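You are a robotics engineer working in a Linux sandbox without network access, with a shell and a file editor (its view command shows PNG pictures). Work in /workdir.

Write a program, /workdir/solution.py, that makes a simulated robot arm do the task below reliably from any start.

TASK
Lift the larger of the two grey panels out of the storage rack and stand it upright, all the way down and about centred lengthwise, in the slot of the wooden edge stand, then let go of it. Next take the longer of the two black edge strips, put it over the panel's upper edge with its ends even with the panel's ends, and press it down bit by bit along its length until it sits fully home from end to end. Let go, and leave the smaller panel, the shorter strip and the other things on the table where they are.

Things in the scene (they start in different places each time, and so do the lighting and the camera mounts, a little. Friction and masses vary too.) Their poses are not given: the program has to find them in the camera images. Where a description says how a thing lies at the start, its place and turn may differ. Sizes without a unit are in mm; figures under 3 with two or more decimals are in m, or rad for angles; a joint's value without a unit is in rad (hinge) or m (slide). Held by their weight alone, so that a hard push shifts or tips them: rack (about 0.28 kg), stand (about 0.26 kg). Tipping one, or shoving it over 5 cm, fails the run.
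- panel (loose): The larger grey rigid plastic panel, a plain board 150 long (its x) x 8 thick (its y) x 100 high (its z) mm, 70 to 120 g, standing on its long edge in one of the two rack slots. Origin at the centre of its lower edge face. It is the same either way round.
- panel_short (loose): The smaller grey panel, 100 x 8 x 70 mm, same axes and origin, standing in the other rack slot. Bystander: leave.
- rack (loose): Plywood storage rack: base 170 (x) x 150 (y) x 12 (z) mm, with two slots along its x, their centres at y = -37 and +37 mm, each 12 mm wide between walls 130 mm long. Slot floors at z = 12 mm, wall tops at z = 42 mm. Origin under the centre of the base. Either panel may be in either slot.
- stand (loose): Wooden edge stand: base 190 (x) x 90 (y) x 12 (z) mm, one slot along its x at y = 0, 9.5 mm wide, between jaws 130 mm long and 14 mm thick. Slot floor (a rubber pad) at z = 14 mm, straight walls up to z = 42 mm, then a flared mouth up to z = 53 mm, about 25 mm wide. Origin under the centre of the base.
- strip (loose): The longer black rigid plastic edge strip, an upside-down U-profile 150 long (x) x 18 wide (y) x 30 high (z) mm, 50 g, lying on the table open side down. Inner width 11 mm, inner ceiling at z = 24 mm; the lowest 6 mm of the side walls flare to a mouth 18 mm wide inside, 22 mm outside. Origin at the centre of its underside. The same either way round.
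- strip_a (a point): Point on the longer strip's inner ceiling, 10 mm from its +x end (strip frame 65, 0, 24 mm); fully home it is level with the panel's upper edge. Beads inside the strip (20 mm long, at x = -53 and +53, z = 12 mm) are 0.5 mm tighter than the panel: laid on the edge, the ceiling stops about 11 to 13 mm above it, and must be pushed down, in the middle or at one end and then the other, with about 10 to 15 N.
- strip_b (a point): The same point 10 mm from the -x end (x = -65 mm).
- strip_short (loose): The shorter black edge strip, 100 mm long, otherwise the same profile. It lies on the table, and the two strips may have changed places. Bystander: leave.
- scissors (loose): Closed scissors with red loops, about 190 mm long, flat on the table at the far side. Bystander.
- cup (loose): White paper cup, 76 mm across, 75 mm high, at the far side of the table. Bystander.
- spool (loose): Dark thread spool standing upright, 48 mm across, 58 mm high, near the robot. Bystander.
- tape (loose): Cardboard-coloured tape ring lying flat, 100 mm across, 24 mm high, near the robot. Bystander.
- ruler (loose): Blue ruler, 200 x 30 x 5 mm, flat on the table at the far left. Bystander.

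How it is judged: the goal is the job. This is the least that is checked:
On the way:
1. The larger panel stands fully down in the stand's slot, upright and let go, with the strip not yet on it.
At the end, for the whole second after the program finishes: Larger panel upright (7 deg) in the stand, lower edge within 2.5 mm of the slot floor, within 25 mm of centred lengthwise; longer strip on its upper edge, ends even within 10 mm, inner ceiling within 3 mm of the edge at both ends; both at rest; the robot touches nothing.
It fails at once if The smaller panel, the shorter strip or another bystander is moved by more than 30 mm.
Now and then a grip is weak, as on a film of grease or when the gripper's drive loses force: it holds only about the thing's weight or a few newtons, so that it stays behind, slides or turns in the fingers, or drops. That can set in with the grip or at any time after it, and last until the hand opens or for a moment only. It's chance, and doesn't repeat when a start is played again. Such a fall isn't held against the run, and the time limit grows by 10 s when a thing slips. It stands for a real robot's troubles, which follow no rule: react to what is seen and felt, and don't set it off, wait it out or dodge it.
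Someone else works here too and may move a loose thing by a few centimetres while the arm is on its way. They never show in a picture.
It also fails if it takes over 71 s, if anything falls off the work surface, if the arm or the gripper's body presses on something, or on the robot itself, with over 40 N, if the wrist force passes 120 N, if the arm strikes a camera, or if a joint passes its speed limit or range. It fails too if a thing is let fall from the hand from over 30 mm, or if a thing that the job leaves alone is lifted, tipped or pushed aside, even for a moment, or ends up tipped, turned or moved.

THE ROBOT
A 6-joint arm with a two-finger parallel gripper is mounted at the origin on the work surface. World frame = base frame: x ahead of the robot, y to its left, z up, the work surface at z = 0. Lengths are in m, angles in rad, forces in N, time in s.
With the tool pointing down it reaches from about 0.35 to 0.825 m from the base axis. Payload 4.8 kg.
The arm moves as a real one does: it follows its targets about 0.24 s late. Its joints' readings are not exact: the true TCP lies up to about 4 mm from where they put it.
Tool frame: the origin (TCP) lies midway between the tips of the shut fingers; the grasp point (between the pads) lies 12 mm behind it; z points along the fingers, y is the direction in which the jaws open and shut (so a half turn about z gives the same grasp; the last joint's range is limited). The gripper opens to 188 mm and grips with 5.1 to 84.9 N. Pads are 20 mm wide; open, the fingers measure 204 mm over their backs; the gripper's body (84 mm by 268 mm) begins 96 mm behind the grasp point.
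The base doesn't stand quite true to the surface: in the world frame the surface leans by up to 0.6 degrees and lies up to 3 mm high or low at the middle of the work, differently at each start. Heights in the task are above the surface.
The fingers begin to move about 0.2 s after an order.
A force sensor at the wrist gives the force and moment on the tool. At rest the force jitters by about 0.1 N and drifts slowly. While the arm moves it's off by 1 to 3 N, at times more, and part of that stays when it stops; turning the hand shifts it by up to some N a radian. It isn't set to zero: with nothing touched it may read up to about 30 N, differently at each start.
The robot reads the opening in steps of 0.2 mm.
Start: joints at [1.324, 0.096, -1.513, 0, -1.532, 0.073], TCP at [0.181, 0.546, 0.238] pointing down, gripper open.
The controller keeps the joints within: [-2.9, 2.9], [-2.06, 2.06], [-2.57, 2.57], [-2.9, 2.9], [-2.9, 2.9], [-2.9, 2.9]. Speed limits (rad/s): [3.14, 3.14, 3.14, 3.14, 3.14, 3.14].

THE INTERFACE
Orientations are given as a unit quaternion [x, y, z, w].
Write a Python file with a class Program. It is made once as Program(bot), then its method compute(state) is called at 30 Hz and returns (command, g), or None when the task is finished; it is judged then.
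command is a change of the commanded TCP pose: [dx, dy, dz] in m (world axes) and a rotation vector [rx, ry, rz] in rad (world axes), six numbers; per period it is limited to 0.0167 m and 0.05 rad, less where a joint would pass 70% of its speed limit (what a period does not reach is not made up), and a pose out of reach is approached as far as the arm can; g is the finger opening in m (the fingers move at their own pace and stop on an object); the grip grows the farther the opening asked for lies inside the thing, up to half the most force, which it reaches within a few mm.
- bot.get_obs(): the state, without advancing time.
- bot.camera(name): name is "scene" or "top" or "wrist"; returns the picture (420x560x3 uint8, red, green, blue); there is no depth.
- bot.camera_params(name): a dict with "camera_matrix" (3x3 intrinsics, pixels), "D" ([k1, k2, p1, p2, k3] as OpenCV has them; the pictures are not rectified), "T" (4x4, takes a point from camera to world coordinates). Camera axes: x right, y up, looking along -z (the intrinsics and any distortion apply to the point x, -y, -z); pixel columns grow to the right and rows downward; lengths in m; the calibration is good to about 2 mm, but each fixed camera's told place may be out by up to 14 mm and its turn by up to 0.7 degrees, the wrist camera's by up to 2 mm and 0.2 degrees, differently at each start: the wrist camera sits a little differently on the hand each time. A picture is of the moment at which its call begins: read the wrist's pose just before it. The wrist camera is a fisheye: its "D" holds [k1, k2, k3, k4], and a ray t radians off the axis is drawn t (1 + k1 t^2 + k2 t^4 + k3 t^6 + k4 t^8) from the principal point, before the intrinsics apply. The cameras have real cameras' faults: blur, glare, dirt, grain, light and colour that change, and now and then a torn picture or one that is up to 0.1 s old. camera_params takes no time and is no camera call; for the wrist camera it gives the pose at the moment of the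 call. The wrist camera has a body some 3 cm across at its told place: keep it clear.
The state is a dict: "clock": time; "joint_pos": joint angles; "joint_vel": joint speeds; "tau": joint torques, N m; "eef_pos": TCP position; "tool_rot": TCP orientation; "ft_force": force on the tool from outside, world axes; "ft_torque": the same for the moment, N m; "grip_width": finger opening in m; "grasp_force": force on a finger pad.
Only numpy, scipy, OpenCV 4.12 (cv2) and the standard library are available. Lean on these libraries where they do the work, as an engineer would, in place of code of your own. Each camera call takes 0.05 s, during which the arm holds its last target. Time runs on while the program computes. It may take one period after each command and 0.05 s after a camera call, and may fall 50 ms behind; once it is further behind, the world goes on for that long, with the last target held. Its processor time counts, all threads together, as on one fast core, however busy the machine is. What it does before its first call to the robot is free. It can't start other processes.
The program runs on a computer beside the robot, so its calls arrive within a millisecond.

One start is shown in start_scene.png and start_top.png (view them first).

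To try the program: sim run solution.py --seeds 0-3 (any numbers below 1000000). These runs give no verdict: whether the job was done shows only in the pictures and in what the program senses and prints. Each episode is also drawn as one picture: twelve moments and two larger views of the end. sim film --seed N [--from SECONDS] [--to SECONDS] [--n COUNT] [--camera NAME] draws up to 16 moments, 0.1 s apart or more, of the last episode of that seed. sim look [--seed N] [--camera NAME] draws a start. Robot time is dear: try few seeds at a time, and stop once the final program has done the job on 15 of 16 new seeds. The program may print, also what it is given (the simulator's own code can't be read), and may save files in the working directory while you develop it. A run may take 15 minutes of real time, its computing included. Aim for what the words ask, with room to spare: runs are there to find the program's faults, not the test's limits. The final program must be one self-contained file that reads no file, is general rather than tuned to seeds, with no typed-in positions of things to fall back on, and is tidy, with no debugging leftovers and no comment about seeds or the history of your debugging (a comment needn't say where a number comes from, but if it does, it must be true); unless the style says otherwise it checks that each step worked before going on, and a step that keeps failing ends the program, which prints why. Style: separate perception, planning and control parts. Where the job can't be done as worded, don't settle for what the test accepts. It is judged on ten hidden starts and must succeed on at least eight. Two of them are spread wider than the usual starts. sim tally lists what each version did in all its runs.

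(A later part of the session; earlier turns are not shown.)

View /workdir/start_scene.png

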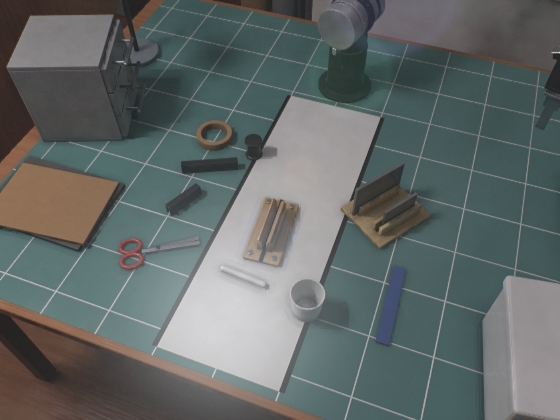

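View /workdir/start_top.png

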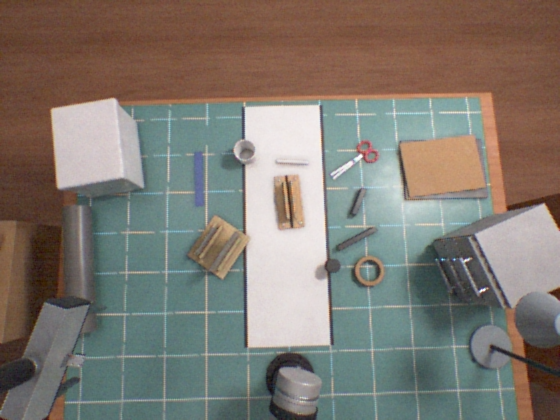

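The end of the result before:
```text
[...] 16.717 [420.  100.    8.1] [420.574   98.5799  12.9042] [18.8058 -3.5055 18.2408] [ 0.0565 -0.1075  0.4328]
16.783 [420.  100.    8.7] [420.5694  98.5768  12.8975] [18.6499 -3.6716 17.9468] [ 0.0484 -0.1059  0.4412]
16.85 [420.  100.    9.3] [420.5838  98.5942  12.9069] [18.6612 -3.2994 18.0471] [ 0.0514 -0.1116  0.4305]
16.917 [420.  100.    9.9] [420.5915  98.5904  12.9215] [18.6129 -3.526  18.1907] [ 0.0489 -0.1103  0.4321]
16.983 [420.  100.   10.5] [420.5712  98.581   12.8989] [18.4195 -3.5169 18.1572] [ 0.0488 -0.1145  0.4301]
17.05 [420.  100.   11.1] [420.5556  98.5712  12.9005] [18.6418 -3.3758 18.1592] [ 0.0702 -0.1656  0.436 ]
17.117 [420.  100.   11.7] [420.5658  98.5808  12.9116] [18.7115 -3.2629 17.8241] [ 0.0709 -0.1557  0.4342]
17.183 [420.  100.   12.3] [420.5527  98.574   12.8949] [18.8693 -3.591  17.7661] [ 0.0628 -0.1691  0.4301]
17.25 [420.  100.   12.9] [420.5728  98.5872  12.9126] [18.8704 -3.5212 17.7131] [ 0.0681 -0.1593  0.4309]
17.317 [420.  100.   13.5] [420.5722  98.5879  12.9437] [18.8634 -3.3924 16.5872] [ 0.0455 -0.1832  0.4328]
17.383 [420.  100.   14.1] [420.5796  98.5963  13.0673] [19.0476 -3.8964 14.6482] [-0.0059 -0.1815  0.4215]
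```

```bash
cd /workdir; python3 -c "import matplotlib; print(matplotlib.__version__)"; cat > dev/a3.py <<'E'
import cv2,numpy as np,pickle
np.set_printoptions(precision=2,suppress=True,linewidth=200)
pics,log=pickle.load(open('dev/data/bl.pkl','rb'))
p=log[0][0]['eef_pos'].copy()
for i,(st,c,g) in enumerate(log):
    p=p+c[:3]
    t=st['clock']
    if (2.3<t<4.8 or 8<t<9.7 or t>17.3) and i%2==0: print(round(st['clock'],3),p*1e3,st['eef_pos']*1e3-[0.2,-1.4,3.2],st['ft_force'],st['tau'],st['joint_vel']*100)
E
python3 dev/a3.py
```

```text
2.333 [500.    50.   130.89] [501.18  51.39 172.4 ] [18.99 -4.38  3.58] [-4.05 -6.71 13.93 -1.97  0.75  0.15] [ -1.08   9.87 -24.19   0.02  30.52   0.34]
2.4 [500.  50. 130.] [501.09  51.07 160.95] [18.2  -3.22  3.68] [-4.01 -7.41 14.4  -1.98  0.75  0.15] [ -0.8    8.96 -22.42   0.06  30.03   0.13]
2.467 [500.  50. 130.] [500.9   50.87 150.81] [18.86 -3.84  3.36] [-4.03 -8.07 14.78 -2.05  0.72  0.14] [ -0.54   7.81 -18.68   0.02  24.49   0.11]
2.533 [500.  50. 130.] [500.51  50.69 143.08] [18.52 -4.27  2.84] [-4.03 -8.39 14.99 -2.15  0.75  0.15] [ -0.31   5.09 -12.84  -0.08  17.31   0.14]
2.6 [500.  50. 130.] [500.39  50.6  138.1 ] [18.61 -4.42  3.26] [-4.06 -7.95 14.53 -2.22  0.74  0.15] [-0.33  3.27 -8.19 -0.07 11.19 -0.05]
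2.667 [500.  50. 130.] [500.38  50.3  135.02] [19.12 -3.97  3.06] [-3.98 -7.65 14.22 -1.93  0.73  0.15] [-0.16  1.76 -5.08 -0.8   7.14  0.35]
2.733 [500.  50. 130.] [500.38  50.23 133.16] [19.22 -4.05  3.97] [-4.08 -7.43 14.01 -1.97  0.73  0.15] [-0.06  0.94 -2.87  0.07  4.14 -0.26]
2.8 [500.  50. 130.] [500.34  50.18 131.98] [19.11 -3.65  3.8 ] [-4.07 -7.3  13.88 -1.95  0.73  0.14] [ 0.05  0.92 -1.98  0.08  2.41  0.23]
2.867 [500.  50. 130.] [500.3   50.14 131.26] [19.55 -3.98  3.72] [-4.07 -7.24 13.81 -1.96  0.74  0.15] [-0.18  0.25 -1.07  0.01  1.59  0.13]
2.933 [500.  50. 130.] [500.25  50.12 130.79] [19.51 -3.88  3.88] [-4.09 -7.19 13.76 -1.94  0.73  0.15] [ 0.01  0.21 -0.88  0.05  0.92  0.02]
3.0 [500.  50. 130.] [500.19  50.08 130.5 ] [19.4  -4.35  4.  ] [-4.07 -7.16 13.74 -1.95  0.74  0.16] [-0.01  0.07 -0.52 -0.06  0.38 -0.  ]
3.067 [500.    50.   129.61] [500.17  50.05 130.3 ] [19.26 -4.1   3.75] [-4.1  -7.13 13.71 -1.94  0.74  0.16] [ 0.   -0.03 -0.24  0.16  0.19  0.05]
3.183 [500.    50.   126.87] [500.11  50.04 130.1 ] [19.17 -4.14  4.02] [-4.08 -7.09 13.68 -1.93  0.74  0.17] [ 0.02  0.12 -0.13 -0.06  0.27 -0.12]
3.25 [500.    50.   122.48] [500.14  50.03 129.92] [19.27 -3.91  4.13] [-4.09 -6.77 13.42 -1.93  0.73  0.16] [-0.06  0.36 -0.76 -0.15  1.45 -0.27]
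3.317 [500.    50.   117.52] [500.22  50.04 129.06] [19.51 -4.28  4.37] [-4.1  -6.5  13.19 -1.93  0.74  0.17] [-0.23  1.44 -2.97  0.07  4.31  0.06]
3.383 [500.    50.   113.12] [500.22  50.04 127.1 ] [18.93 -3.67  4.42] [-4.1  -6.53 13.21 -1.92  0.75  0.17] [ 0.18  2.42 -4.74 -0.06  7.3  -0.18]
3.45 [500.    50.   110.39] [500.15  50.04 124.08] [19.36 -4.36  4.09] [-4.09 -6.8  13.35 -1.92  0.75  0.13] [-0.18  3.82 -6.4   0.09  9.68  0.4 ]
3.517 [500.  50. 110.] [500.04  50.01 120.45] [19.14 -4.45  3.56] [-4.08 -7.21 13.62 -1.92  0.73  0.14] [-0.04  3.91 -6.95  0.04 10.3  -0.04]
3.583 [500.  50. 110.] [499.89  50.01 116.95] [19.18 -4.47  3.52] [-4.08 -7.7  13.92 -1.92  0.73  0.14] [-0.03  3.27 -5.64  0.07  8.63 -0.09]
3.65 [500.  50. 110.] [499.83  49.99 114.31] [19.29 -4.13  3.59] [-4.07 -7.81 13.94 -1.92  0.74  0.13] [ 0.02  2.05 -3.87  0.23  6.44 -0.05]
3.717 [500.    50.   111.48] [499.88  49.98 112.59] [19.72 -4.13  3.81] [-4.06 -7.67 13.79 -1.92  0.74  0.15] [-0.31  1.13 -2.42  0.02  4.21  0.17]
3.783 [500.    50.   115.19] [499.93  50.01 111.59] [19.14 -4.4   4.88] [-4.07 -7.74 13.8  -1.93  0.72  0.16] [-0.36  0.75 -1.02  0.86  1.76 -0.32]
3.85 [500.  50. 120.] [500.16  50.03 111.57] [19.33 -4.71  5.6 ] [-4.04 -8.71 14.21 -1.94  0.57  0.14] [-0.29  0.45  0.05  0.26 -0.66  1.99]
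3.917 [500.    50.   124.81] [500.12  50.05 111.56] [18.91 -4.58  5.44] [ -4.04 -14.67  18.68  -1.94  -0.74   0.15] [-0.1  -0.04 -0.06  0.18  0.27 -1.07]
3.983 [500.    50.   128.52] [499.26  49.91 111.63] [20.5  -3.87  4.73] [ -4.04 -23.89  24.6   -1.92  -1.21   0.1 ] [ 0.03  0.19  0.62  1.   -9.64 30.72]
4.05 [500.  50. 130.] [497.43  49.5  112.67] [19.34 -4.33  2.53] [ -4.04 -31.31  26.61  -1.93  -0.74  -0.06] [  0.04  -1.17   5.4    0.57 -11.58  12.01]
4.117 [500.  50. 130.] [497.63  49.55 116.39] [18.87 -4.32  3.36] [ -4.02 -29.23  25.2   -1.94  -0.81  -0.09] [ 0.14 -4.39  8.95 -1.01 -9.66  1.68]
4.183 [500.  50. 130.] [498.65  49.76 120.71] [19.35 -3.86  3.64] [ -4.01 -27.94  24.26  -1.93  -0.89  -0.15] [ 0.36 -4.14  7.07 -0.65 -7.82 -1.36]
4.25 [500.  50. 130.] [499.15  49.85 123.9 ] [19.55 -4.27  4.2 ] [ -4.01 -27.91  24.44  -1.92  -0.85  -0.14] [ 0.04 -2.9   4.43  0.1  -5.45 -0.64]
4.317 [500.  50. 130.] [499.45  49.89 126.04] [19.09 -4.07  3.61] [ -4.01 -28.05  24.66  -1.92  -0.85  -0.15] [ 0.03 -2.11  2.82  0.24 -3.73 -0.32]
4.383 [500.  50. 130.] [499.6   49.91 127.42] [19.12 -4.29  4.25] [ -4.   -28.17  24.8   -1.92  -0.84  -0.14] [-0.13 -1.39  1.64 -0.1  -2.43 -0.53]
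4.45 [500.  50. 130.] [499.7   49.96 128.3 ] [19.26 -4.1   3.81] [ -4.01 -28.28  24.91  -1.9   -0.83  -0.14] [-0.02 -1.01  1.25 -0.11 -1.19 -0.52]
4.517 [500.  50. 130.] [499.78  49.95 128.87] [19.12 -4.01  3.94] [ -4.   -28.34  24.98  -1.89  -0.83  -0.14] [-0.19 -0.65  0.78  0.03 -1.06 -0.31]
4.583 [500.  50. 130.] [499.84  49.96 129.23] [19.2  -3.79  3.67] [ -3.99 -28.39  25.02  -1.9   -0.82  -0.13] [ 0.34 -0.36  0.46  0.22 -0.41 -0.12]
4.65 [500.  50. 130.] [499.88  49.98 129.47] [18.85 -4.16  3.67] [ -3.99 -28.41  25.04  -1.9   -0.82  -0.15] [ 0.15 -0.11  0.4  -0.17 -0.3   0.05]
4.717 [500.  50. 130.] [499.92  49.99 129.63] [19.11 -4.18  3.63] [ -3.98 -28.42  25.06  -1.9   -0.83  -0.14] [ 0.21 -0.05 -0.02 -0.23 -0.15 -0.1 ]
8.017 [500.  50. 130.] [500.24  50.08 129.88] [19.15 -3.86  3.73] [-4.07 -7.16 25.06 -1.68 -0.83 -0.14] [-0.32  0.52  0.43  0.03 -0.67 -0.3 ]
8.083 [500.  50. 130.] [500.23  50.04 129.9 ] [19.18 -3.86  3.57] [-4.09 -7.13 25.08 -1.67 -0.82 -0.15] [-0.09  0.32  0.26  0.17 -0.56 -0.08]
8.2 [500.    52.22 130.  ] [500.17  50.01 129.92] [19.38 -3.86  3.7 ] [-4.09 -7.13 25.08 -1.66 -0.83 -0.14] [ 0.1   0.21  0.13 -0.11 -0.29  0.2 ]
8.267 [500.    57.78 130.  ] [500.14  50.   129.91] [19.34 -4.05  3.55] [-2.4  -7.07 25.1  -1.66 -0.82 -0.09] [ 0.06  0.25  0.22 -0.04 -0.01 -0.18]
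8.333 [500.  65. 130.] [500.17  50.02 129.92] [19.1  -3.98  3.92] [ 4.72 -6.97 25.15 -1.66 -0.81  0.15] [-0.    0.71  0.58 -0.05 -0.32  2.73]
8.4 [500.    72.22 130.  ] [500.23  51.11 129.9 ] [18.96 -4.8   3.76] [ 5.66 -7.08 25.2  -1.64 -0.79  0.14] [7.47 1.3  1.35 0.68 0.17 8.78]
8.467 [500.    77.78 130.  ] [500.29  54.63 129.9 ] [19.18 -5.06  3.72] [ 5.34 -7.07 25.17 -1.61 -0.8   0.14] [12.81  2.07  1.83  0.07  0.05 13.05]
8.533 [500.  80. 130.] [500.34  59.77 129.93] [18.63 -4.51  2.77] [ 4.71 -7.13 25.12 -1.61 -0.8   0.14] [16.28  2.71  2.68 -0.01 -0.1  15.41]
8.6 [500.  80. 130.] [500.34  65.43 129.92] [18.79 -3.83  3.61] [ 4.11 -7.3  25.05 -1.59 -0.8   0.16] [15.97  2.67  2.37  0.19  0.11 14.67]
8.667 [500.  80. 130.] [500.27  70.47 129.93] [18.89 -3.63  3.58] [ 3.93 -7.42 25.   -1.61 -0.82  0.14] [13.25  1.98  2.12 -0.12  0.2  11.36]
8.733 [500.    79.41 130.  ] [500.15  74.46 129.92] [18.93 -3.98  3.34] [ 3.93 -7.44 25.02 -1.62 -0.82  0.14] [10.16  1.44  1.41  0.07 -0.09  7.77]
8.8 [500.    75.31 130.  ] [499.98  77.4  129.9 ] [18.49 -3.56  3.33] [ 3.92 -7.45 25.03 -1.62 -0.83  0.14] [ 7.27  1.02  1.11 -0.12  0.09  4.9 ]
8.867 [500.    68.72 130.  ] [499.84  79.29 129.92] [18.93 -4.11  3.9 ] [ 3.85 -7.56 24.99 -1.63 -0.84  0.14] [3.94 0.11 0.2  0.2  0.   1.04]
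8.933 [500.    61.28 130.  ] [499.69  80.17 129.91] [18.81 -3.83  3.58] [ -4.72 -10.57  23.72  -1.63  -0.86  -0.14] [ 1.11  0.19  0.15  0.04  0.13 -0.21]
9.0 [500.    54.69 130.  ] [499.76  79.62 129.9 ] [18.48 -0.88  3.41] [ -7.79 -16.57  20.98  -1.65  -0.87  -0.14] [ -9.08   0.24  -0.29  -4.21  -0.15 -10.11]
9.067 [500.    50.59 130.  ] [500.51  74.73 129.9 ] [19.19 -3.13  3.56] [ -4.33 -24.5   17.21  -1.67  -0.9   -0.14] [-14.94   0.07   0.21   0.72  -0.33 -13.21]
9.133 [500.  50. 130.] [501.32  69.15 129.94] [19.61 -4.44  3.02] [ -4.23 -29.87  12.85  -1.67  -0.9   -0.14] [-18.06  -0.81  -0.45  -0.21  -0.   -15.38]
9.2 [500.  50. 130.] [501.68  63.03 130.13] [19.93 -3.7   4.21] [ -3.96 -28.6   13.46  -1.65  -0.93  -0.14] [-17.69  -2.81  -2.65  -0.08   0.05 -13.  ]
9.267 [500.  50. 130.] [501.57  57.07 130.04] [19.41 -3.57  3.85] [ -3.91 -28.66  13.76  -1.66  -0.95  -0.15] [-16.97  -2.78  -2.9    0.14   0.1   -9.32]
9.333 [500.  50. 130.] [501.49  51.4  130.  ] [19.19 -7.27  4.03] [ -0.61 -28.86  13.76  -1.23  -0.77  -0.14] [-8.71 -1.92 -2.58 -9.04 -1.05 -0.15]
9.4 [500.  50. 130.] [500.97  50.31 129.98] [18.98 -4.37  4.38] [ -4.45 -28.49  13.85  -1.12  -0.78  -0.14] [-1.6  -1.83 -1.57  0.31  0.4  -6.69]
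9.467 [500.  50. 130.] [500.73  49.54 130.04] [19.04 -4.15  4.22] [ -3.96 -28.35  13.66  -1.01  -0.77  -0.15] [-2.2  -1.21 -1.09 -0.6  -0.01 -2.66]
9.533 [500.  50. 130.] [500.54  49.03 130.03] [19.57 -4.79  3.78] [ -3.66 -28.5   13.73  -0.9   -0.74  -0.13] [-0.23 -0.93 -0.89  1.26 -0.04 -1.27]
9.6 [500.  50. 130.] [500.39  49.04 130.04] [19.37 -4.27  3.63] [ -3.12 -28.4   13.7   -0.79  -0.72  -0.13] [-0.54 -0.45 -0.53 -0.36  0.22 -1.3 ]
9.667 [500.  50. 130.] [500.27  49.1  130.04] [19.01 -3.72  3.85] [ -2.27 -28.4   13.71  -0.67  -0.69  -0.15] [-0.12 -0.46 -0.34 -0.3   0.07 -1.  ]
17.35 [420.  100.   13.8] [420.36  99.98   9.79] [19.13 -3.82 15.52] [  4.34 -18.34  14.61   0.16  -0.83   0.15] [-0.2  -0.61 -0.01  0.17  0.11 -0.03]
17.417 [420.  100.   14.4] [420.35  99.99   9.93] [19.67 -3.65 12.86] [  4.34 -19.23  15.44   0.15  -1.01   0.15] [ 0.32 -0.7  -0.23 -0.03 -0.6  -0.31]
Traceback (most recent call last):
  File "<string>", line 1, in <module>
    import matplotlib; print(matplotlib.__version__)
    ^^^^^^^^^^^^^^^^^
ModuleNotFoundError: No module named 'matplotlib'
```

```bash
cd /workdir; python3 -c "
import cv2,numpy as np,pickle
def crop(s,i,x,y,w=150,h=200):
    im=pickle.load(open(f'dev/data/sv{s}.pkl','rb'))[0][i][2][y:y+h,x:x+w]
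    f=np.log(im.astype('f4')+8)
    W=np.clip((f[...,0]-f[...,2])*150+100,0,255).astype('u1')
    a=cv2.resize(np.clip(im[...,::-1]*(220/np.percentile(im,98)),0,255).astype('u1'),None,fx=2.8,fy=2.8,interpolation=cv2.INTER_CUBIC)
    return np.vstack([a,cv2.resize(cv2.merge([W]*3),None,fx=2.8,fy=2.8,interpolation=cv2.INTER_CUBIC)])
cv2.imwrite('dev/m.png',np.hstack([crop(0,4,240,130),crop(20,3,285,110),crop(11,5,250,130),crop(18,4,220,130)]))
"
```

View /workdir/dev/m.png

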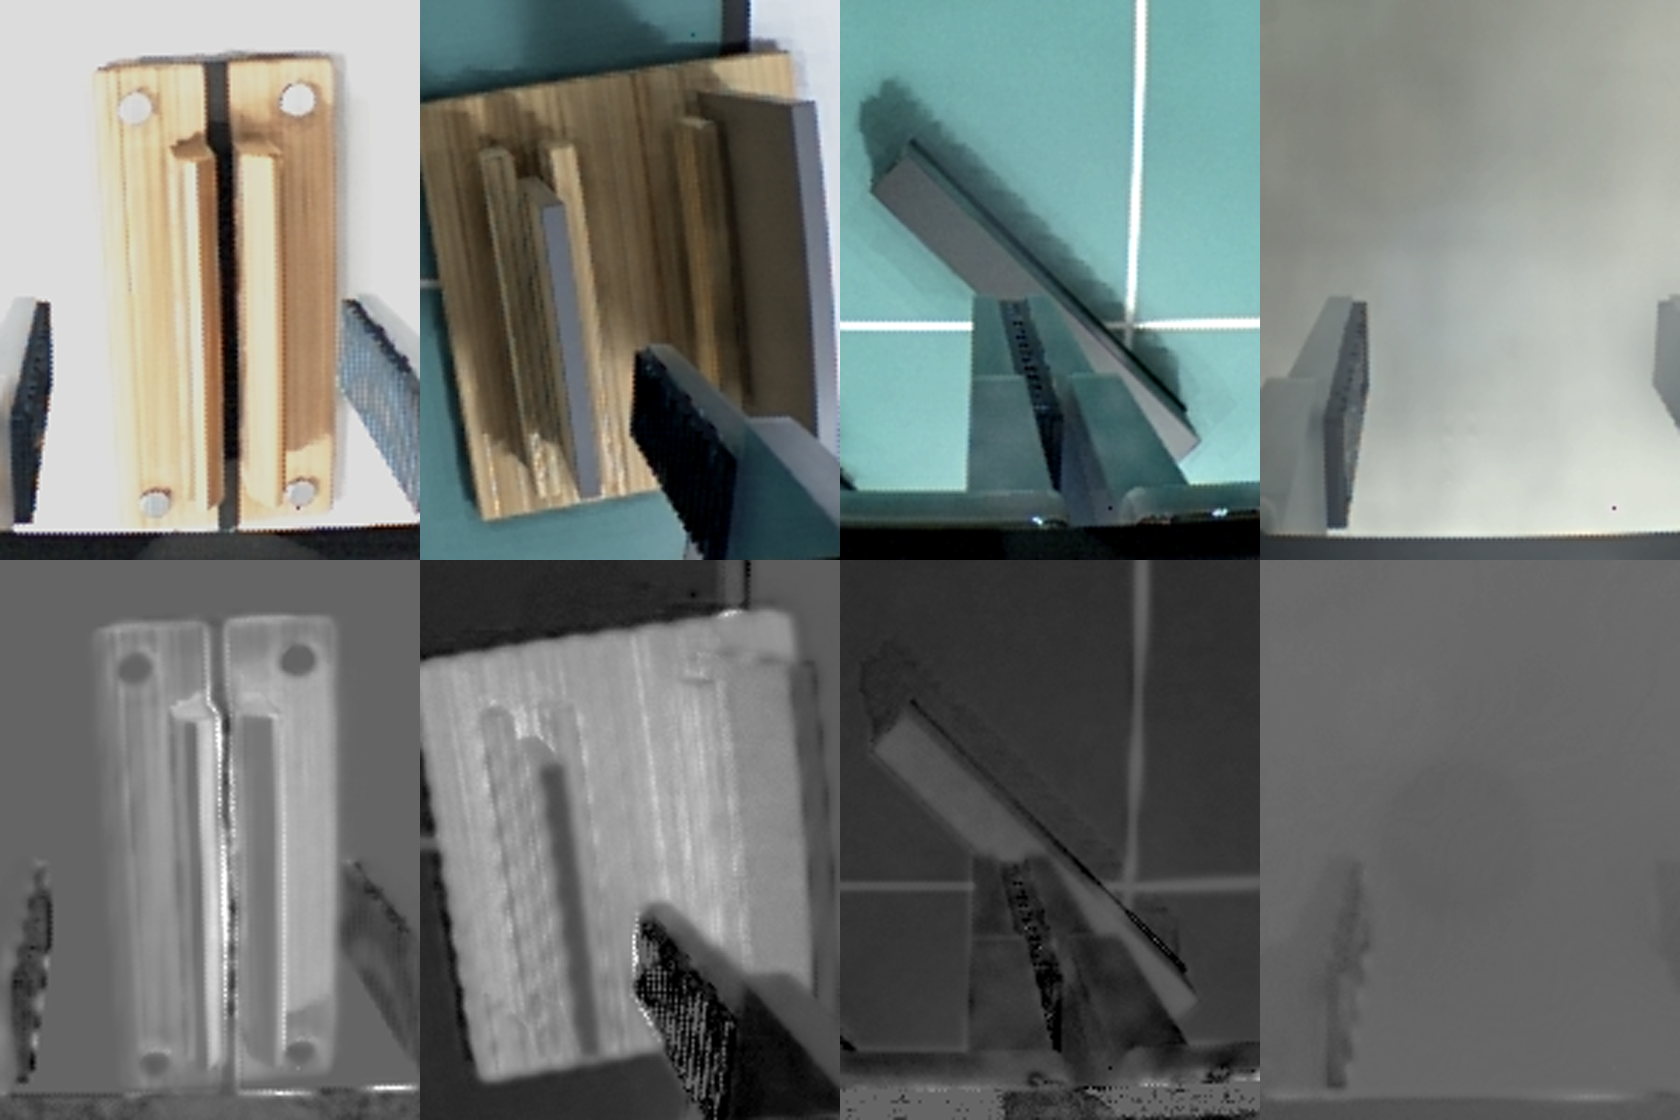

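```bash
cd /workdir; mkdir -p src; cat > src/a_head.py <<'E'
"""Stand the larger panel in the edge stand and press the longer edge strip onto it.

Three parts:
  perception  finds things roughly in the fixed cameras and fits box models to wrist pictures
  control     turns wanted motions into per-period commands, with force guards
  planning    the order of the steps, their checks and their retries

Lengths are in m, angles in rad, forces in N.
"""
from collections import deque, namedtuple
from functools import cached_property

import cv2
import numpy as np
from scipy.spatial.transform import Rotation

cv2.setNumThreads(1)

MM = 1e-3
DEG = np.pi / 180


def frame(x=0.0, y=0.0, z=0.0, yaw=0.0, pitch=0.0, roll=0.0):
    """4x4 pose from a position and turns about z, then the new y, then the new x."""
    pose = np.eye(4)
    pose[:3, :3] = Rotation.from_euler("ZYX", [yaw, pitch, roll]).as_matrix()
    pose[:3, 3] = x, y, z
    return pose


def apply(pose, points):
    return np.asarray(points) @ pose[:3, :3].T + pose[:3, 3]


def between(a, b):
    """Pose b as seen from pose a."""
    return np.linalg.solve(a, b)


def heading(pose):
    return np.arctan2(pose[1, 0], pose[0, 0])


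def nearest_turn(angle, reference, period=np.pi):
    """The angle equal to `angle` modulo `period` that lies nearest to `reference`."""
    return reference + (angle - reference + period / 2) % period - period / 2


E
cat > src/b_percep.py <<'E'
# ======================================================================================
# Perception
# ======================================================================================

TABLE, WOOD, GREY, BLACK = range(4)
Box = namedtuple("Box", "low high material")


def box(length, y0, y1, z0, z1, material):
    """A box centred on x = 0, sizes in mm."""
    return Box(np.array([-length / 2, y0, z0]) * MM, np.array([length / 2, y1, z1]) * MM, material)


def both_sides(length, y0, y1, z0, z1, material):
    return [box(length, y0, y1, z0, z1, material), box(length, -y1, -y0, z0, z1, material)]


PANEL_HEIGHT, PANEL_THICKNESS = 100 * MM, 8 * MM
STRIP_HEIGHT, STRIP_WIDTH, STRIP_CEILING = 30 * MM, 18 * MM, 24 * MM
RACK_FLOOR, RACK_SLOT_Y = 12 * MM, 37 * MM
STAND_FLOOR, STAND_TOP = 14 * MM, 53 * MM

PANEL = [box(150, -4, 4, 0, 100, GREY)]
SHORT_PANEL = [box(100, -4, 4, 0, 70, GREY)]
RACK = ([box(170, -75, 75, 0, 12, WOOD)]
        + both_sides(130, 23, 31, 12, 42, WOOD) + both_sides(130, 43, 51, 12, 42, WOOD))
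STAND = ([box(190, -45, 45, 0, 12, WOOD), box(190, -4.75, 4.75, 12, 14, BLACK)]
         + both_sides(130, 4.75, 18.75, 12, 42, WOOD) + both_sides(130, 12.5, 18.75, 42, 53, WOOD))
STRIP = [box(150, -9, 9, 0, 30, BLACK), box(150, -11, 11, 0, 2, BLACK)]
SHORT_STRIP = [box(100, -9, 9, 0, 30, BLACK), box(100, -11, 11, 0, 2, BLACK)]

CORNERS = np.array([[i, j, k] for i in (0, 1) for j in (0, 1) for k in (0, 1)])


class View:
    """One picture with its camera model, and the image features the searches use."""

    def __init__(self, image, params, fisheye=False):
        self.image = image
        self.matrix = np.asarray(params["camera_matrix"], float)
        self.distortion = np.asarray(params["D"], float)
        self.pose = np.asarray(params["T"], float) @ np.diag([1.0, -1.0, -1.0, 1.0])
        self.fisheye = fisheye
        self.clear = np.zeros(image.shape[:2], np.uint8)
        self.clear[4:-4, 4:-4] = 1

    @property
    def eye(self):
        return self.pose[:3, 3]

    def project(self, points):
        local = (np.asarray(points) - self.eye) @ self.pose[:3, :3]
        xy = local[..., :2] / np.maximum(local[..., 2:], 1e-3)
        r2 = np.sum(xy * xy, axis=-1, keepdims=True) + 1e-12
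        k = self.distortion
        if self.fisheye:
            t = np.arctan(np.sqrt(r2))
            xy = xy * t * np.polyval([k[3], k[2], k[1], k[0], 1], t * t) / np.sqrt(r2)
        else:
            xy = xy * np.polyval([k[4], k[1], k[0], 1], np.minimum(r2, 1.5))
        return xy * np.diag(self.matrix)[:2] + self.matrix[:2, 2]

    def hide(self, boxes, pose, margin=3):
        """Mark the pixels that these boxes cover as of no use."""
        for b in boxes:
            corners = self.project(apply(pose, b.low + CORNERS * (b.high - b.low)))
            hull = cv2.convexHull(np.round(corners).astype(np.int32))
            cv2.fillConvexPoly(self.clear, hull, 0)
            cv2.polylines(self.clear, [hull], True, 0, 2 * margin)

    def is_clear(self, pixels):
        return lookup(self.clear, pixels, cv2.INTER_NEAREST) > 0

    @cached_property
    def features(self):
        """Per pixel: log brightness, and warmth (log red over blue: wood > grey > mat)."""
        smooth = cv2.GaussianBlur(self.image.astype(np.float32), (0, 0), 0.8)
        smooth += 4 + 0.15 * float(smooth[::8, ::8].mean())
        red, green, blue = cv2.split(smooth)
        return cv2.merge([cv2.log(0.3 * red + 0.5 * green + 0.2 * blue), cv2.log(red / blue)])

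    @cached_property
    def edge_fields(self):
        """For each cue a blurred field of unit-bounded edge directions, shape (cue, row, col, 2)."""
        slope = [cv2.Sobel(self.features, cv2.CV_32F, d, 1 - d, scale=1 / 8) for d in (1, 0)]
        fields = []
        for mix in CUE_MIX:
            gx, gy = (s[..., 0] * mix[0] + s[..., 1] * mix[1] for s in slope)
            fields.append((gx, gy, cv2.sqrt(gx * gx + gy * gy + EDGE_SLOPE ** 2)))
        gx, gy, size = fields[ANY_EDGE]
        fields[ANY_EDGE] = gx * gx - gy * gy, 2 * gx * gy, size * size
        return np.array([cv2.GaussianBlur(cv2.merge([a * self.clear / n, b * self.clear / n]), (0, 0), 1.3)
                         for a, b, n in fields])


def lookup(image, pixels, interpolation=cv2.INTER_LINEAR):
    pixels = np.asarray(pixels, np.float32)
    flat = pixels.reshape(len(pixels), -1, 2)
    values = cv2.remap(image, flat, None, interpolation)
    return values.reshape(pixels.shape[:-1] + image.shape[2:])


# ---- rough search of the whole table ---------------------------------------------------

CELL = 4 * MM
GRID = np.stack(np.meshgrid(np.arange(0.1, 1.0, CELL), np.arange(-0.7, 0.7, CELL), indexing="ij"), -1)
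REACHABLE = np.abs(np.linalg.norm(GRID, axis=-1) - 0.585) < 0.265


def patch_mean(plan, yaw, x, y, length, width):
    """Mean of `plan` over a rectangle placed at (x, y) in a frame turned by `yaw`, at every cell."""
    n = int(np.hypot(abs(x) + length / 2, abs(y) + width / 2) / CELL) + 1
    u, v = np.mgrid[-n:n + 1, -n:n + 1] * CELL
    along = u * np.cos(yaw) + v * np.sin(yaw) - x
    across = v * np.cos(yaw) - u * np.sin(yaw) - y
    kernel = (np.clip((length / 2 - np.abs(along)) / CELL + 0.5, 0, 1)
              * np.clip((width / 2 - np.abs(across)) / CELL + 0.5, 0, 1))
    return cv2.filter2D(plan, -1, (kernel / kernel.sum()).astype(np.float32))


def shifted(plan, yaw, x, y):
    """`plan` as read at the offset (x, y) of a frame turned by `yaw`."""
    dx, dy = x * np.cos(yaw) - y * np.sin(yaw), x * np.sin(yaw) + y * np.cos(yaw)
    move = np.float32([[1, 0, -dy / CELL], [0, 1, -dx / CELL]])
    return cv2.warpAffine(plan, move, plan.shape[::-1], borderMode=cv2.BORDER_REPLICATE)


def board_score(features, yaw, length, width):
    """High where a wooden rectangle is warmer all over than each of its surroundings."""
    warmth = features[..., 1]
    cell = patch_mean(warmth, yaw, 0, 0, length / 3, width / 3)
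    parts = np.array([shifted(cell, yaw, i * length / 3, j * width / 3) for i in (-1, 0, 1) for j in (-1, 0, 1)])
    around = np.array([shifted(cell, yaw, i * (length * 2 / 3 + CELL), j * width / 3) for i in (-1, 1) for j in (-1, 0, 1)]
                      + [shifted(cell, yaw, i * length / 3, j * (width * 2 / 3 + CELL)) for i in (-1, 0, 1) for j in (-1, 1)])
    return 0.6 * parts.mean(0) + 0.4 * parts.min(0) - 0.7 * around.mean(0) - 0.3 * around.max(0)


def strip_score(features, yaw):
    """High where a dark bar is about as long as the longer strip and does not run on."""
    dark = features @ CUE_MIX[DARK_EDGE]
    bar = patch_mean(dark, yaw, 0, 0, 0.036, 0.018)
    ridge = bar - np.maximum(shifted(bar, yaw, 0, 0.03), shifted(bar, yaw, 0, -0.03))
    body = np.array([shifted(ridge, yaw, x, 0) for x in (-0.054, -0.018, 0.018, 0.054)])
    beyond = np.minimum(shifted(ridge, yaw, 0.11, 0), shifted(ridge, yaw, -0.11, 0))
    return 0.6 * body.mean(0) + 0.4 * body.min(0) - np.maximum(beyond, 0)


def rack_score(features, yaw):
    return board_score(features, yaw, 0.17, 0.15)


def stand_score(features, yaw):
    return board_score(features, yaw, 0.19, 0.09)


def rough_places(views, score, count=4):
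    """The likeliest poses of a thing on the table, best first.

    The views' scores are widened before they are added, as their calibrations disagree.
    """
    yaws = np.arange(-90, 90, 10) * DEG
    points = np.dstack([GRID, np.full(GRID.shape[:2], 0.015)])
    maps = []
    for view in views:
        pixels = view.project(points).astype(np.float32)
        plan = cv2.remap(view.features, pixels, None, cv2.INTER_LINEAR, borderMode=cv2.BORDER_REPLICATE)
        maps.append(np.array([np.maximum(score(plan, yaw), 0) for yaw in yaws]))
    disc = cv2.getStructuringElement(cv2.MORPH_ELLIPSE, (9, 9))
    total = sum(np.array([cv2.dilate(m, disc) + 0.2 * m for m in per_yaw]) for per_yaw in maps)
    best = total.max(0) * REACHABLE
    places = []
    for _ in range(count):
        i, j = np.unravel_index(best.argmax(), best.shape)
        places.append(frame(*GRID[i, j], 0, yaws[total[:, i, j].argmax()]))
        best[np.linalg.norm(GRID - GRID[i, j], axis=-1) < 0.06] = -1
    return places


# ---- fitting box models to the edges in a picture --------------------------------------

WARM_EDGE, DARK_EDGE, ANY_EDGE = range(3)
CUE_MIX = np.float32([[0, 1.5], [-1, 0.7], [1, 0]])     # weights of brightness and warmth in each cue
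EDGE_SLOPE = 0.03                                       # slope per pixel at which an edge counts as clear
Edges = namedtuple("Edges", "points normals cues weights")
Fit = namedtuple("Fit", "pose support score sigma")


def cast(eye, targets, bodies):
    """First hit of the rays eye -> targets: share of the way, material, and a number for the face."""
    reach = np.full(len(targets), np.inf)
    material = np.full(len(targets), TABLE)
    face = np.full(len(targets), -1)
    number = 0
    for boxes, pose in bodies:
        origin = (eye - pose[:3, 3]) @ pose[:3, :3]
        inverse = 1 / ((targets - eye) @ pose[:3, :3] + 1e-12)
        for b in boxes:
            t0, t1 = (b.low - origin) * inverse, (b.high - origin) * inverse
            entry = np.minimum(t0, t1)
            near = entry.max(1)
            hit = (near < np.maximum(t0, t1).min(1)) & (near < reach)
            reach[hit], material[hit], face[hit] = near[hit], b.material, number + entry[hit].argmax(1)
            number += 3
    return reach, material, face


def box_outline(boxes, spacing):
    """Points on the edges of boxes, the edges' directions, and weights that favour short edges."""
    points, directions, weights = [], [], []
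    for b in boxes:
        size = b.high - b.low
        for axis in np.flatnonzero(size > 5 * MM):
            n = max(3, int(size[axis] / spacing))
            line = np.outer(np.linspace(1.8 * MM, size[axis] - 1.8 * MM, n), np.eye(3)[axis])
            starts = b.low + CORNERS[CORNERS[:, axis] == 0] * size
            points.append((starts[:, None] + line).reshape(-1, 3))
            directions.append(np.tile(np.eye(3)[axis], (4 * n, 1)))
            weights.append(np.full(4 * n, 2.0 if size[axis] < 25 * MM else 1.0))
    return np.concatenate(points), np.concatenate(directions), np.concatenate(weights)


def visible_edges(view, bodies, others=(), spacing=4 * MM):
    """Edge points of `bodies` that should show in the view, with the kind of contrast expected.

    Bodies are (boxes, pose) pairs. A normal is a world direction square to the edge and to the
    line of sight, and points to the side on which the cue's value is higher.
    """
    outlines = [(box_outline(boxes, spacing), pose) for boxes, pose in bodies]
    points = np.concatenate([apply(pose, o[0]) for o, pose in outlines])
    directions = np.concatenate([o[1] @ pose[:3, :3].T for o, pose in outlines])
    weights = np.concatenate([o[2] for o, _ in outlines])
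    sight = points - view.eye
    normals = np.cross(directions, sight / np.linalg.norm(sight, axis=1, keepdims=True))
    side_on = np.linalg.norm(normals, axis=1)
    normals /= side_on[:, None] + 1e-9
    rays = np.concatenate([points + k * MM * normals for k in (0, 0.1, -0.1, 1.2, -1.2)])
    reach, material, face = (a.reshape(5, -1) for a in cast(view.eye, rays, list(bodies) + list(others)))
    ahead, behind = material[1], material[2]
    keep = ((reach[0] > 0.999) & (side_on > 0.5) & (face[1] != face[2]) & (face[3] != face[4])
            & (material[3] == ahead) & (material[4] == behind)
            & ((ahead != WOOD) | (behind != WOOD)))
    cues = np.full(len(points), ANY_EDGE)
    for cue, kind in ((WARM_EDGE, WOOD), (DARK_EDGE, BLACK)):
        cues[(ahead == kind) != (behind == kind)] = cue
    normals[np.where(cues == DARK_EDGE, behind == BLACK, behind == WOOD)] *= -1
    weights[(ahead == BLACK) & (behind == BLACK)] *= 0.4
    return Edges(points[keep], normals[keep], cues[keep], weights[keep])


def image_normals(view, edges):
    """Pixels of the edge points, unit normals there, and the pixel motion per metre of world motion."""
    pixels = view.project(edges.points)
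    motion = np.stack([view.project(edges.points + step) - pixels for step in np.eye(3) * 1e-4], -1) * 1e4
    tangent = np.einsum("nij,nj->ni", motion, np.cross(edges.normals, edges.points - view.eye))
    normal = tangent[:, ::-1] * [1, -1] / np.linalg.norm(tangent, axis=1, keepdims=True)
    sign = np.sign(np.einsum("ni,nij,nj->n", normal, motion, edges.normals))
    return pixels, normal * sign[:, None], motion


def search(view, parts, guess, span, turns, step=2.5 * MM, axes=(0, 1), others=()):
    """Best match of `parts` ((boxes, pose in the thing) pairs) on a grid of poses around `guess`.

    The thing is slid along two of its own axes, by up to `span`, and turned about the third.
    """
    grid = np.meshgrid(*(np.arange(-round(s / step), round(s / step) + 1) * step for s in span))
    slides = np.stack([g.ravel() for g in grid]).astype(np.float32)
    slide_axes = guess[:3, list(axes)]
    rows, columns = view.clear.shape
    fields = view.edge_fields.reshape(-1, 2)
    best_score, best_pose = -np.inf, guess
    for turn in turns:
        pose = guess @ frame(**{("roll", "pitch", "yaw")[3 - sum(axes)]: turn})
        edges = visible_edges(view, [(boxes, pose @ p) for boxes, p in parts], others, 8 * MM)
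        if len(edges.points) == 0:
            continue
        pixels, normal, motion = image_normals(view, edges)
        doubled = np.stack([normal[:, 0] ** 2 - normal[:, 1] ** 2, 2 * normal[:, 0] * normal[:, 1]], 1)
        wanted = np.where((edges.cues == ANY_EDGE)[:, None], doubled, normal) * edges.weights[:, None]
        moved = (pixels[:, :, None] + 0.5).astype(np.float32) + (motion @ slide_axes).astype(np.float32) @ slides
        column = moved[:, 0].astype(np.int32).clip(0, columns - 1)
        row = moved[:, 1].astype(np.int32).clip(0, rows - 1)
        found = fields.take((edges.cues[:, None] * rows + row) * columns + column, axis=0)
        scores = (found @ wanted.astype(np.float32)[:, :, None]).sum(0).ravel()
        k = scores.argmax()
        if scores[k] > best_score:
            pose[:3, 3] += slide_axes @ slides[:, k]
            best_score, best_pose = scores[k], pose
    return best_pose, best_score


def measure_edges(view, edges, pixels, normal, radius):
    """Distance in pixels along each normal to the nearest fitting image edge, and how clear it is."""
    offsets = np.arange(-radius - 1, radius + 1.01, 0.5)
    line = pixels[:, None] + offsets[:, None] * normal[:, None]
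    along = (normal[:, ::-1] * [1, -1])[:, None]
    profile = sum(lookup(view.features, line + k * along) for k in (-1.5, 0, 1.5)) / 3
    slope = profile[:, 2:] - profile[:, :-2]
    cue = np.einsum("nki,ni->nk", slope, CUE_MIX[edges.cues])
    size = np.hypot(slope[..., 0], 1.5 * slope[..., 1])
    strength = np.where((edges.cues == ANY_EDGE)[:, None], size, np.minimum(size, 3 * np.maximum(cue, 0)))
    before, here, after = strength[:, :-2], strength[:, 1:-1], strength[:, 2:]
    clarity = here / np.hypot(here, EDGE_SLOPE)
    merit = (here >= before) * (here > after) * np.sqrt(here) * np.exp(-0.5 * (offsets[2:-2] / (0.7 * radius)) ** 2)
    pick = np.arange(len(pixels)), merit.argmax(1)
    bend = np.minimum(before[pick] - 2 * here[pick] + after[pick], -1e-9)
    distance = offsets[2:-2][pick[1]] + np.clip(0.25 * (before[pick] - after[pick]) / bend, -0.5, 0.5)
    return distance, clarity[pick] * (merit[pick] > 0)


def refine(view, parts, guess, spread, others=(), prior=None):
    """Robust least-squares fit of the pose to the image edges.

    `spread` is the uncertainty of `prior` (by default the guess): three slides and three turns,
    along and about the thing's own axes.
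    """
    pose, prior = guess, guess if prior is None else prior
    stiffness = np.diag(1 / np.square(spread))
    for radius in (4, 3, 2, 2):
        edges = visible_edges(view, [(boxes, pose @ p) for boxes, p in parts], others)
        if len(edges.points):
            seen = view.is_clear(view.project(edges.points))
            edges = Edges(*(a[seen] for a in edges))
        if len(edges.points) < 12:
            return Fit(guess, 0.0, -np.inf, np.asarray(spread))
        pixels, normal, motion = image_normals(view, edges)
        distance, clarity = measure_edges(view, edges, pixels, normal, radius)
        push = np.einsum("ni,nij->nj", normal, motion) @ pose[:3, :3]
        jacobian = np.hstack([push, np.cross((edges.points - pose[:3, 3]) @ pose[:3, :3], push)])
        back = between(pose, prior)
        to_prior = np.r_[back[:3, 3], Rotation.from_matrix(back[:3, :3]).as_rotvec()]
        change = np.zeros(6)
        for scale in (radius, radius / 2, 0.8):
            residual = distance - jacobian @ change
            weight = edges.weights * clarity ** 2 / (1 + (residual / scale) ** 2) ** 2 / 4
            information = jacobian.T @ (jacobian * weight[:, None]) + stiffness
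            change = np.linalg.solve(information, jacobian.T @ (weight * distance) + stiffness @ to_prior)
        pose = pose @ frame(*change[:3], *change[:2:-1])
    agreement = clarity * np.exp(-0.5 * (distance - jacobian @ change) ** 2)
    return Fit(pose, np.average(agreement, weights=edges.weights), edges.weights @ (agreement - 0.35),
               np.sqrt(np.diag(np.linalg.inv(information))))


def whole(boxes):
    return [(boxes, np.eye(4))]


ON_TABLE = np.array([30 * MM, 30 * MM, 3 * MM, 0.3 * DEG, 0.3 * DEG, 10 * DEG])
FULL_RACK = [(RACK, np.eye(4)), (PANEL, frame(0, RACK_SLOT_Y, RACK_FLOOR)),
             (SHORT_PANEL, frame(0, -RACK_SLOT_Y, RACK_FLOOR))]


def locate(view, parts, guess, span=50 * MM, turn=15 * DEG, others=()):
    """Pose of a thing that stands on the table near `guess`."""
    pose, _ = search(view, parts, guess, (span, span), np.arange(-turn, turn + DEG, 3 * DEG), others=others)
    pose, _ = search(view, parts, pose, (5 * MM, 5 * MM), np.arange(-2, 3) * DEG, MM, others=others)
    return refine(view, parts, pose, ON_TABLE, others)


E
cat > dev/lib.py <<'E'
import pickle,numpy as np,cv2,time,glob
src=''.join(open(f).read() for f in sorted(glob.glob('/workdir/src/[a-d]_*.py')))
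exec(src)
np.set_printoptions(precision=2,suppress=True,linewidth=200)
def toolpose(o):
    T=np.eye(4);T[:3,:3]=Rotation.from_quat(o['tool_rot']).as_matrix();T[:3,3]=o['eef_pos'];return T
def desc(T): return np.r_[T[:3,3]*1e3,Rotation.from_matrix(T[:3,:3]).as_euler('ZYX',degrees=True)]
def draw(view,bodies,others=(),k=3,size=(130,150),center=None):
    im=np.clip(view.image[...,::-1]*(230/np.percentile(view.image,99)),0,255).astype('u1')
    im=cv2.resize(im,None,fx=k,fy=k,interpolation=cv2.INTER_CUBIC)
    e=visible_edges(view,bodies,others); px=view.project(e.points); ok=view.is_clear(px)
    for p,c,o in zip(px,e.cues,ok):
        if o: cv2.circle(im,tuple(np.round(((p+.5)*k-.5)*8).astype(int)),9,[(0,0,255),(0,255,255),(255,0,255)][c],-1,cv2.LINE_AA,3)
    cs,_=cv2.findContours(cv2.resize(view.clear,None,fx=k,fy=k,interpolation=0),cv2.RETR_LIST,cv2.CHAIN_APPROX_SIMPLE); cv2.drawContours(im,cs,-1,(255,128,0),1)
    c=((px.min(0)+px.max(0))/2 if center is None else np.array(center))*k
    return cv2.getRectSubPix(im,(size[0]*k,size[1]*k),(float(int(c[0])),float(int(c[1]))))
def tile(ims,n,f='dev/m.png'):
    ims=list(ims)
    while len(ims)%n: ims.append(ims[0]*0)
    cv2.imwrite(f,np.vstack([np.hstack(ims[i:i+n]) for i in range(0,len(ims),n)]))
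E
cat > dev/align.py <<'E'
import cv2,numpy as np,pickle
ref=pickle.load(open('dev/data/sv0.pkl','rb'))[0]
sift=cv2.SIFT_create(3000,contrastThreshold=0.01)
def g(im): return cv2.createCLAHE(3,(6,6)).apply(cv2.GaussianBlur(cv2.cvtColor(im,cv2.COLOR_RGB2GRAY),(0,0),0.8))
out={}
for k,c in enumerate(['top','scene']):
    k0,d0=sift.detectAndCompute(g(ref[k][2]),None)
    for s in range(30):
        im=cv2.imread(f'dev/looks/{c}_{s}.png')[...,::-1].copy()
        k1,d1=sift.detectAndCompute(g(im),None)
        m=[x for x in cv2.BFMatcher(crossCheck=True).match(d1,d0) if np.hypot(*np.subtract(k1[x.queryIdx].pt,k0[x.trainIdx].pt))<35]
        H,inl=cv2.findHomography(np.float32([k1[x.queryIdx].pt for x in m]),np.float32([k0[x.trainIdx].pt for x in m]),cv2.RANSAC,2.5)
        out[c,s]=(cv2.warpPerspective(im,H,(560,420),flags=cv2.INTER_CUBIC,borderMode=cv2.BORDER_REPLICATE),ref[k][1]); print(inl.sum(),end=' ')
pickle.dump(out,open('dev/data/looks.pkl','wb'))
E
python3 dev/align.py
cat > dev/t1.py <<'E'
exec(open('dev/lib.py').read())
L=pickle.load(open('dev/data/looks.pkl','rb')); ims=[]
for s in range(30):
    vs=[View(*L[c,s]) for c in ('top','scene')]
    im=cv2.resize(vs[0].image[...,::-1],None,fx=1,fy=1); t=time.process_time()
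    for sc,l,col in ((rack_score,.085,(0,0,255)),(stand_score,.095,(255,0,0)),(strip_score,.075,(0,255,255))):
        for n,p in enumerate(rough_places(vs,sc,2)):
            a,b=vs[0].project(apply(p,[[-l,0,.015],[l,0,.015]])).astype(int)
            if n==0: cv2.line(im,tuple(a),tuple(b),col,2)
            else: cv2.circle(im,tuple((a+b)//2),3,col,-1)
    print(round(time.process_time()-t,2),end=' ')
    ims.append(im[110:330,130:460])
tile(ims,5)
E
python3 dev/t1.py
```

View /workdir/dev/m.png

```text
1797 94 44 41 20 108 37 42 17 109 73 23 28 64 24 29 21 94 48 35 12 33 25 30 61 23 49 26 28 47 384 66 93 63 54 132 54 48 28 140 83 55 51 87 32 38 28 96 38 27 46 34 58 36 51 51 37 36 41 56 1.82 1.48 1.23 2.08 2.35 1.23 1.23 1.52 1.24 1.54 1.21 1.46 1.73 1.3 1.17 1.31 1.38 1.23 1.38 1.25 1.43 1.19 1.19 1.23 1.18 1.2 1.19 1.18 1.2 1.19
```

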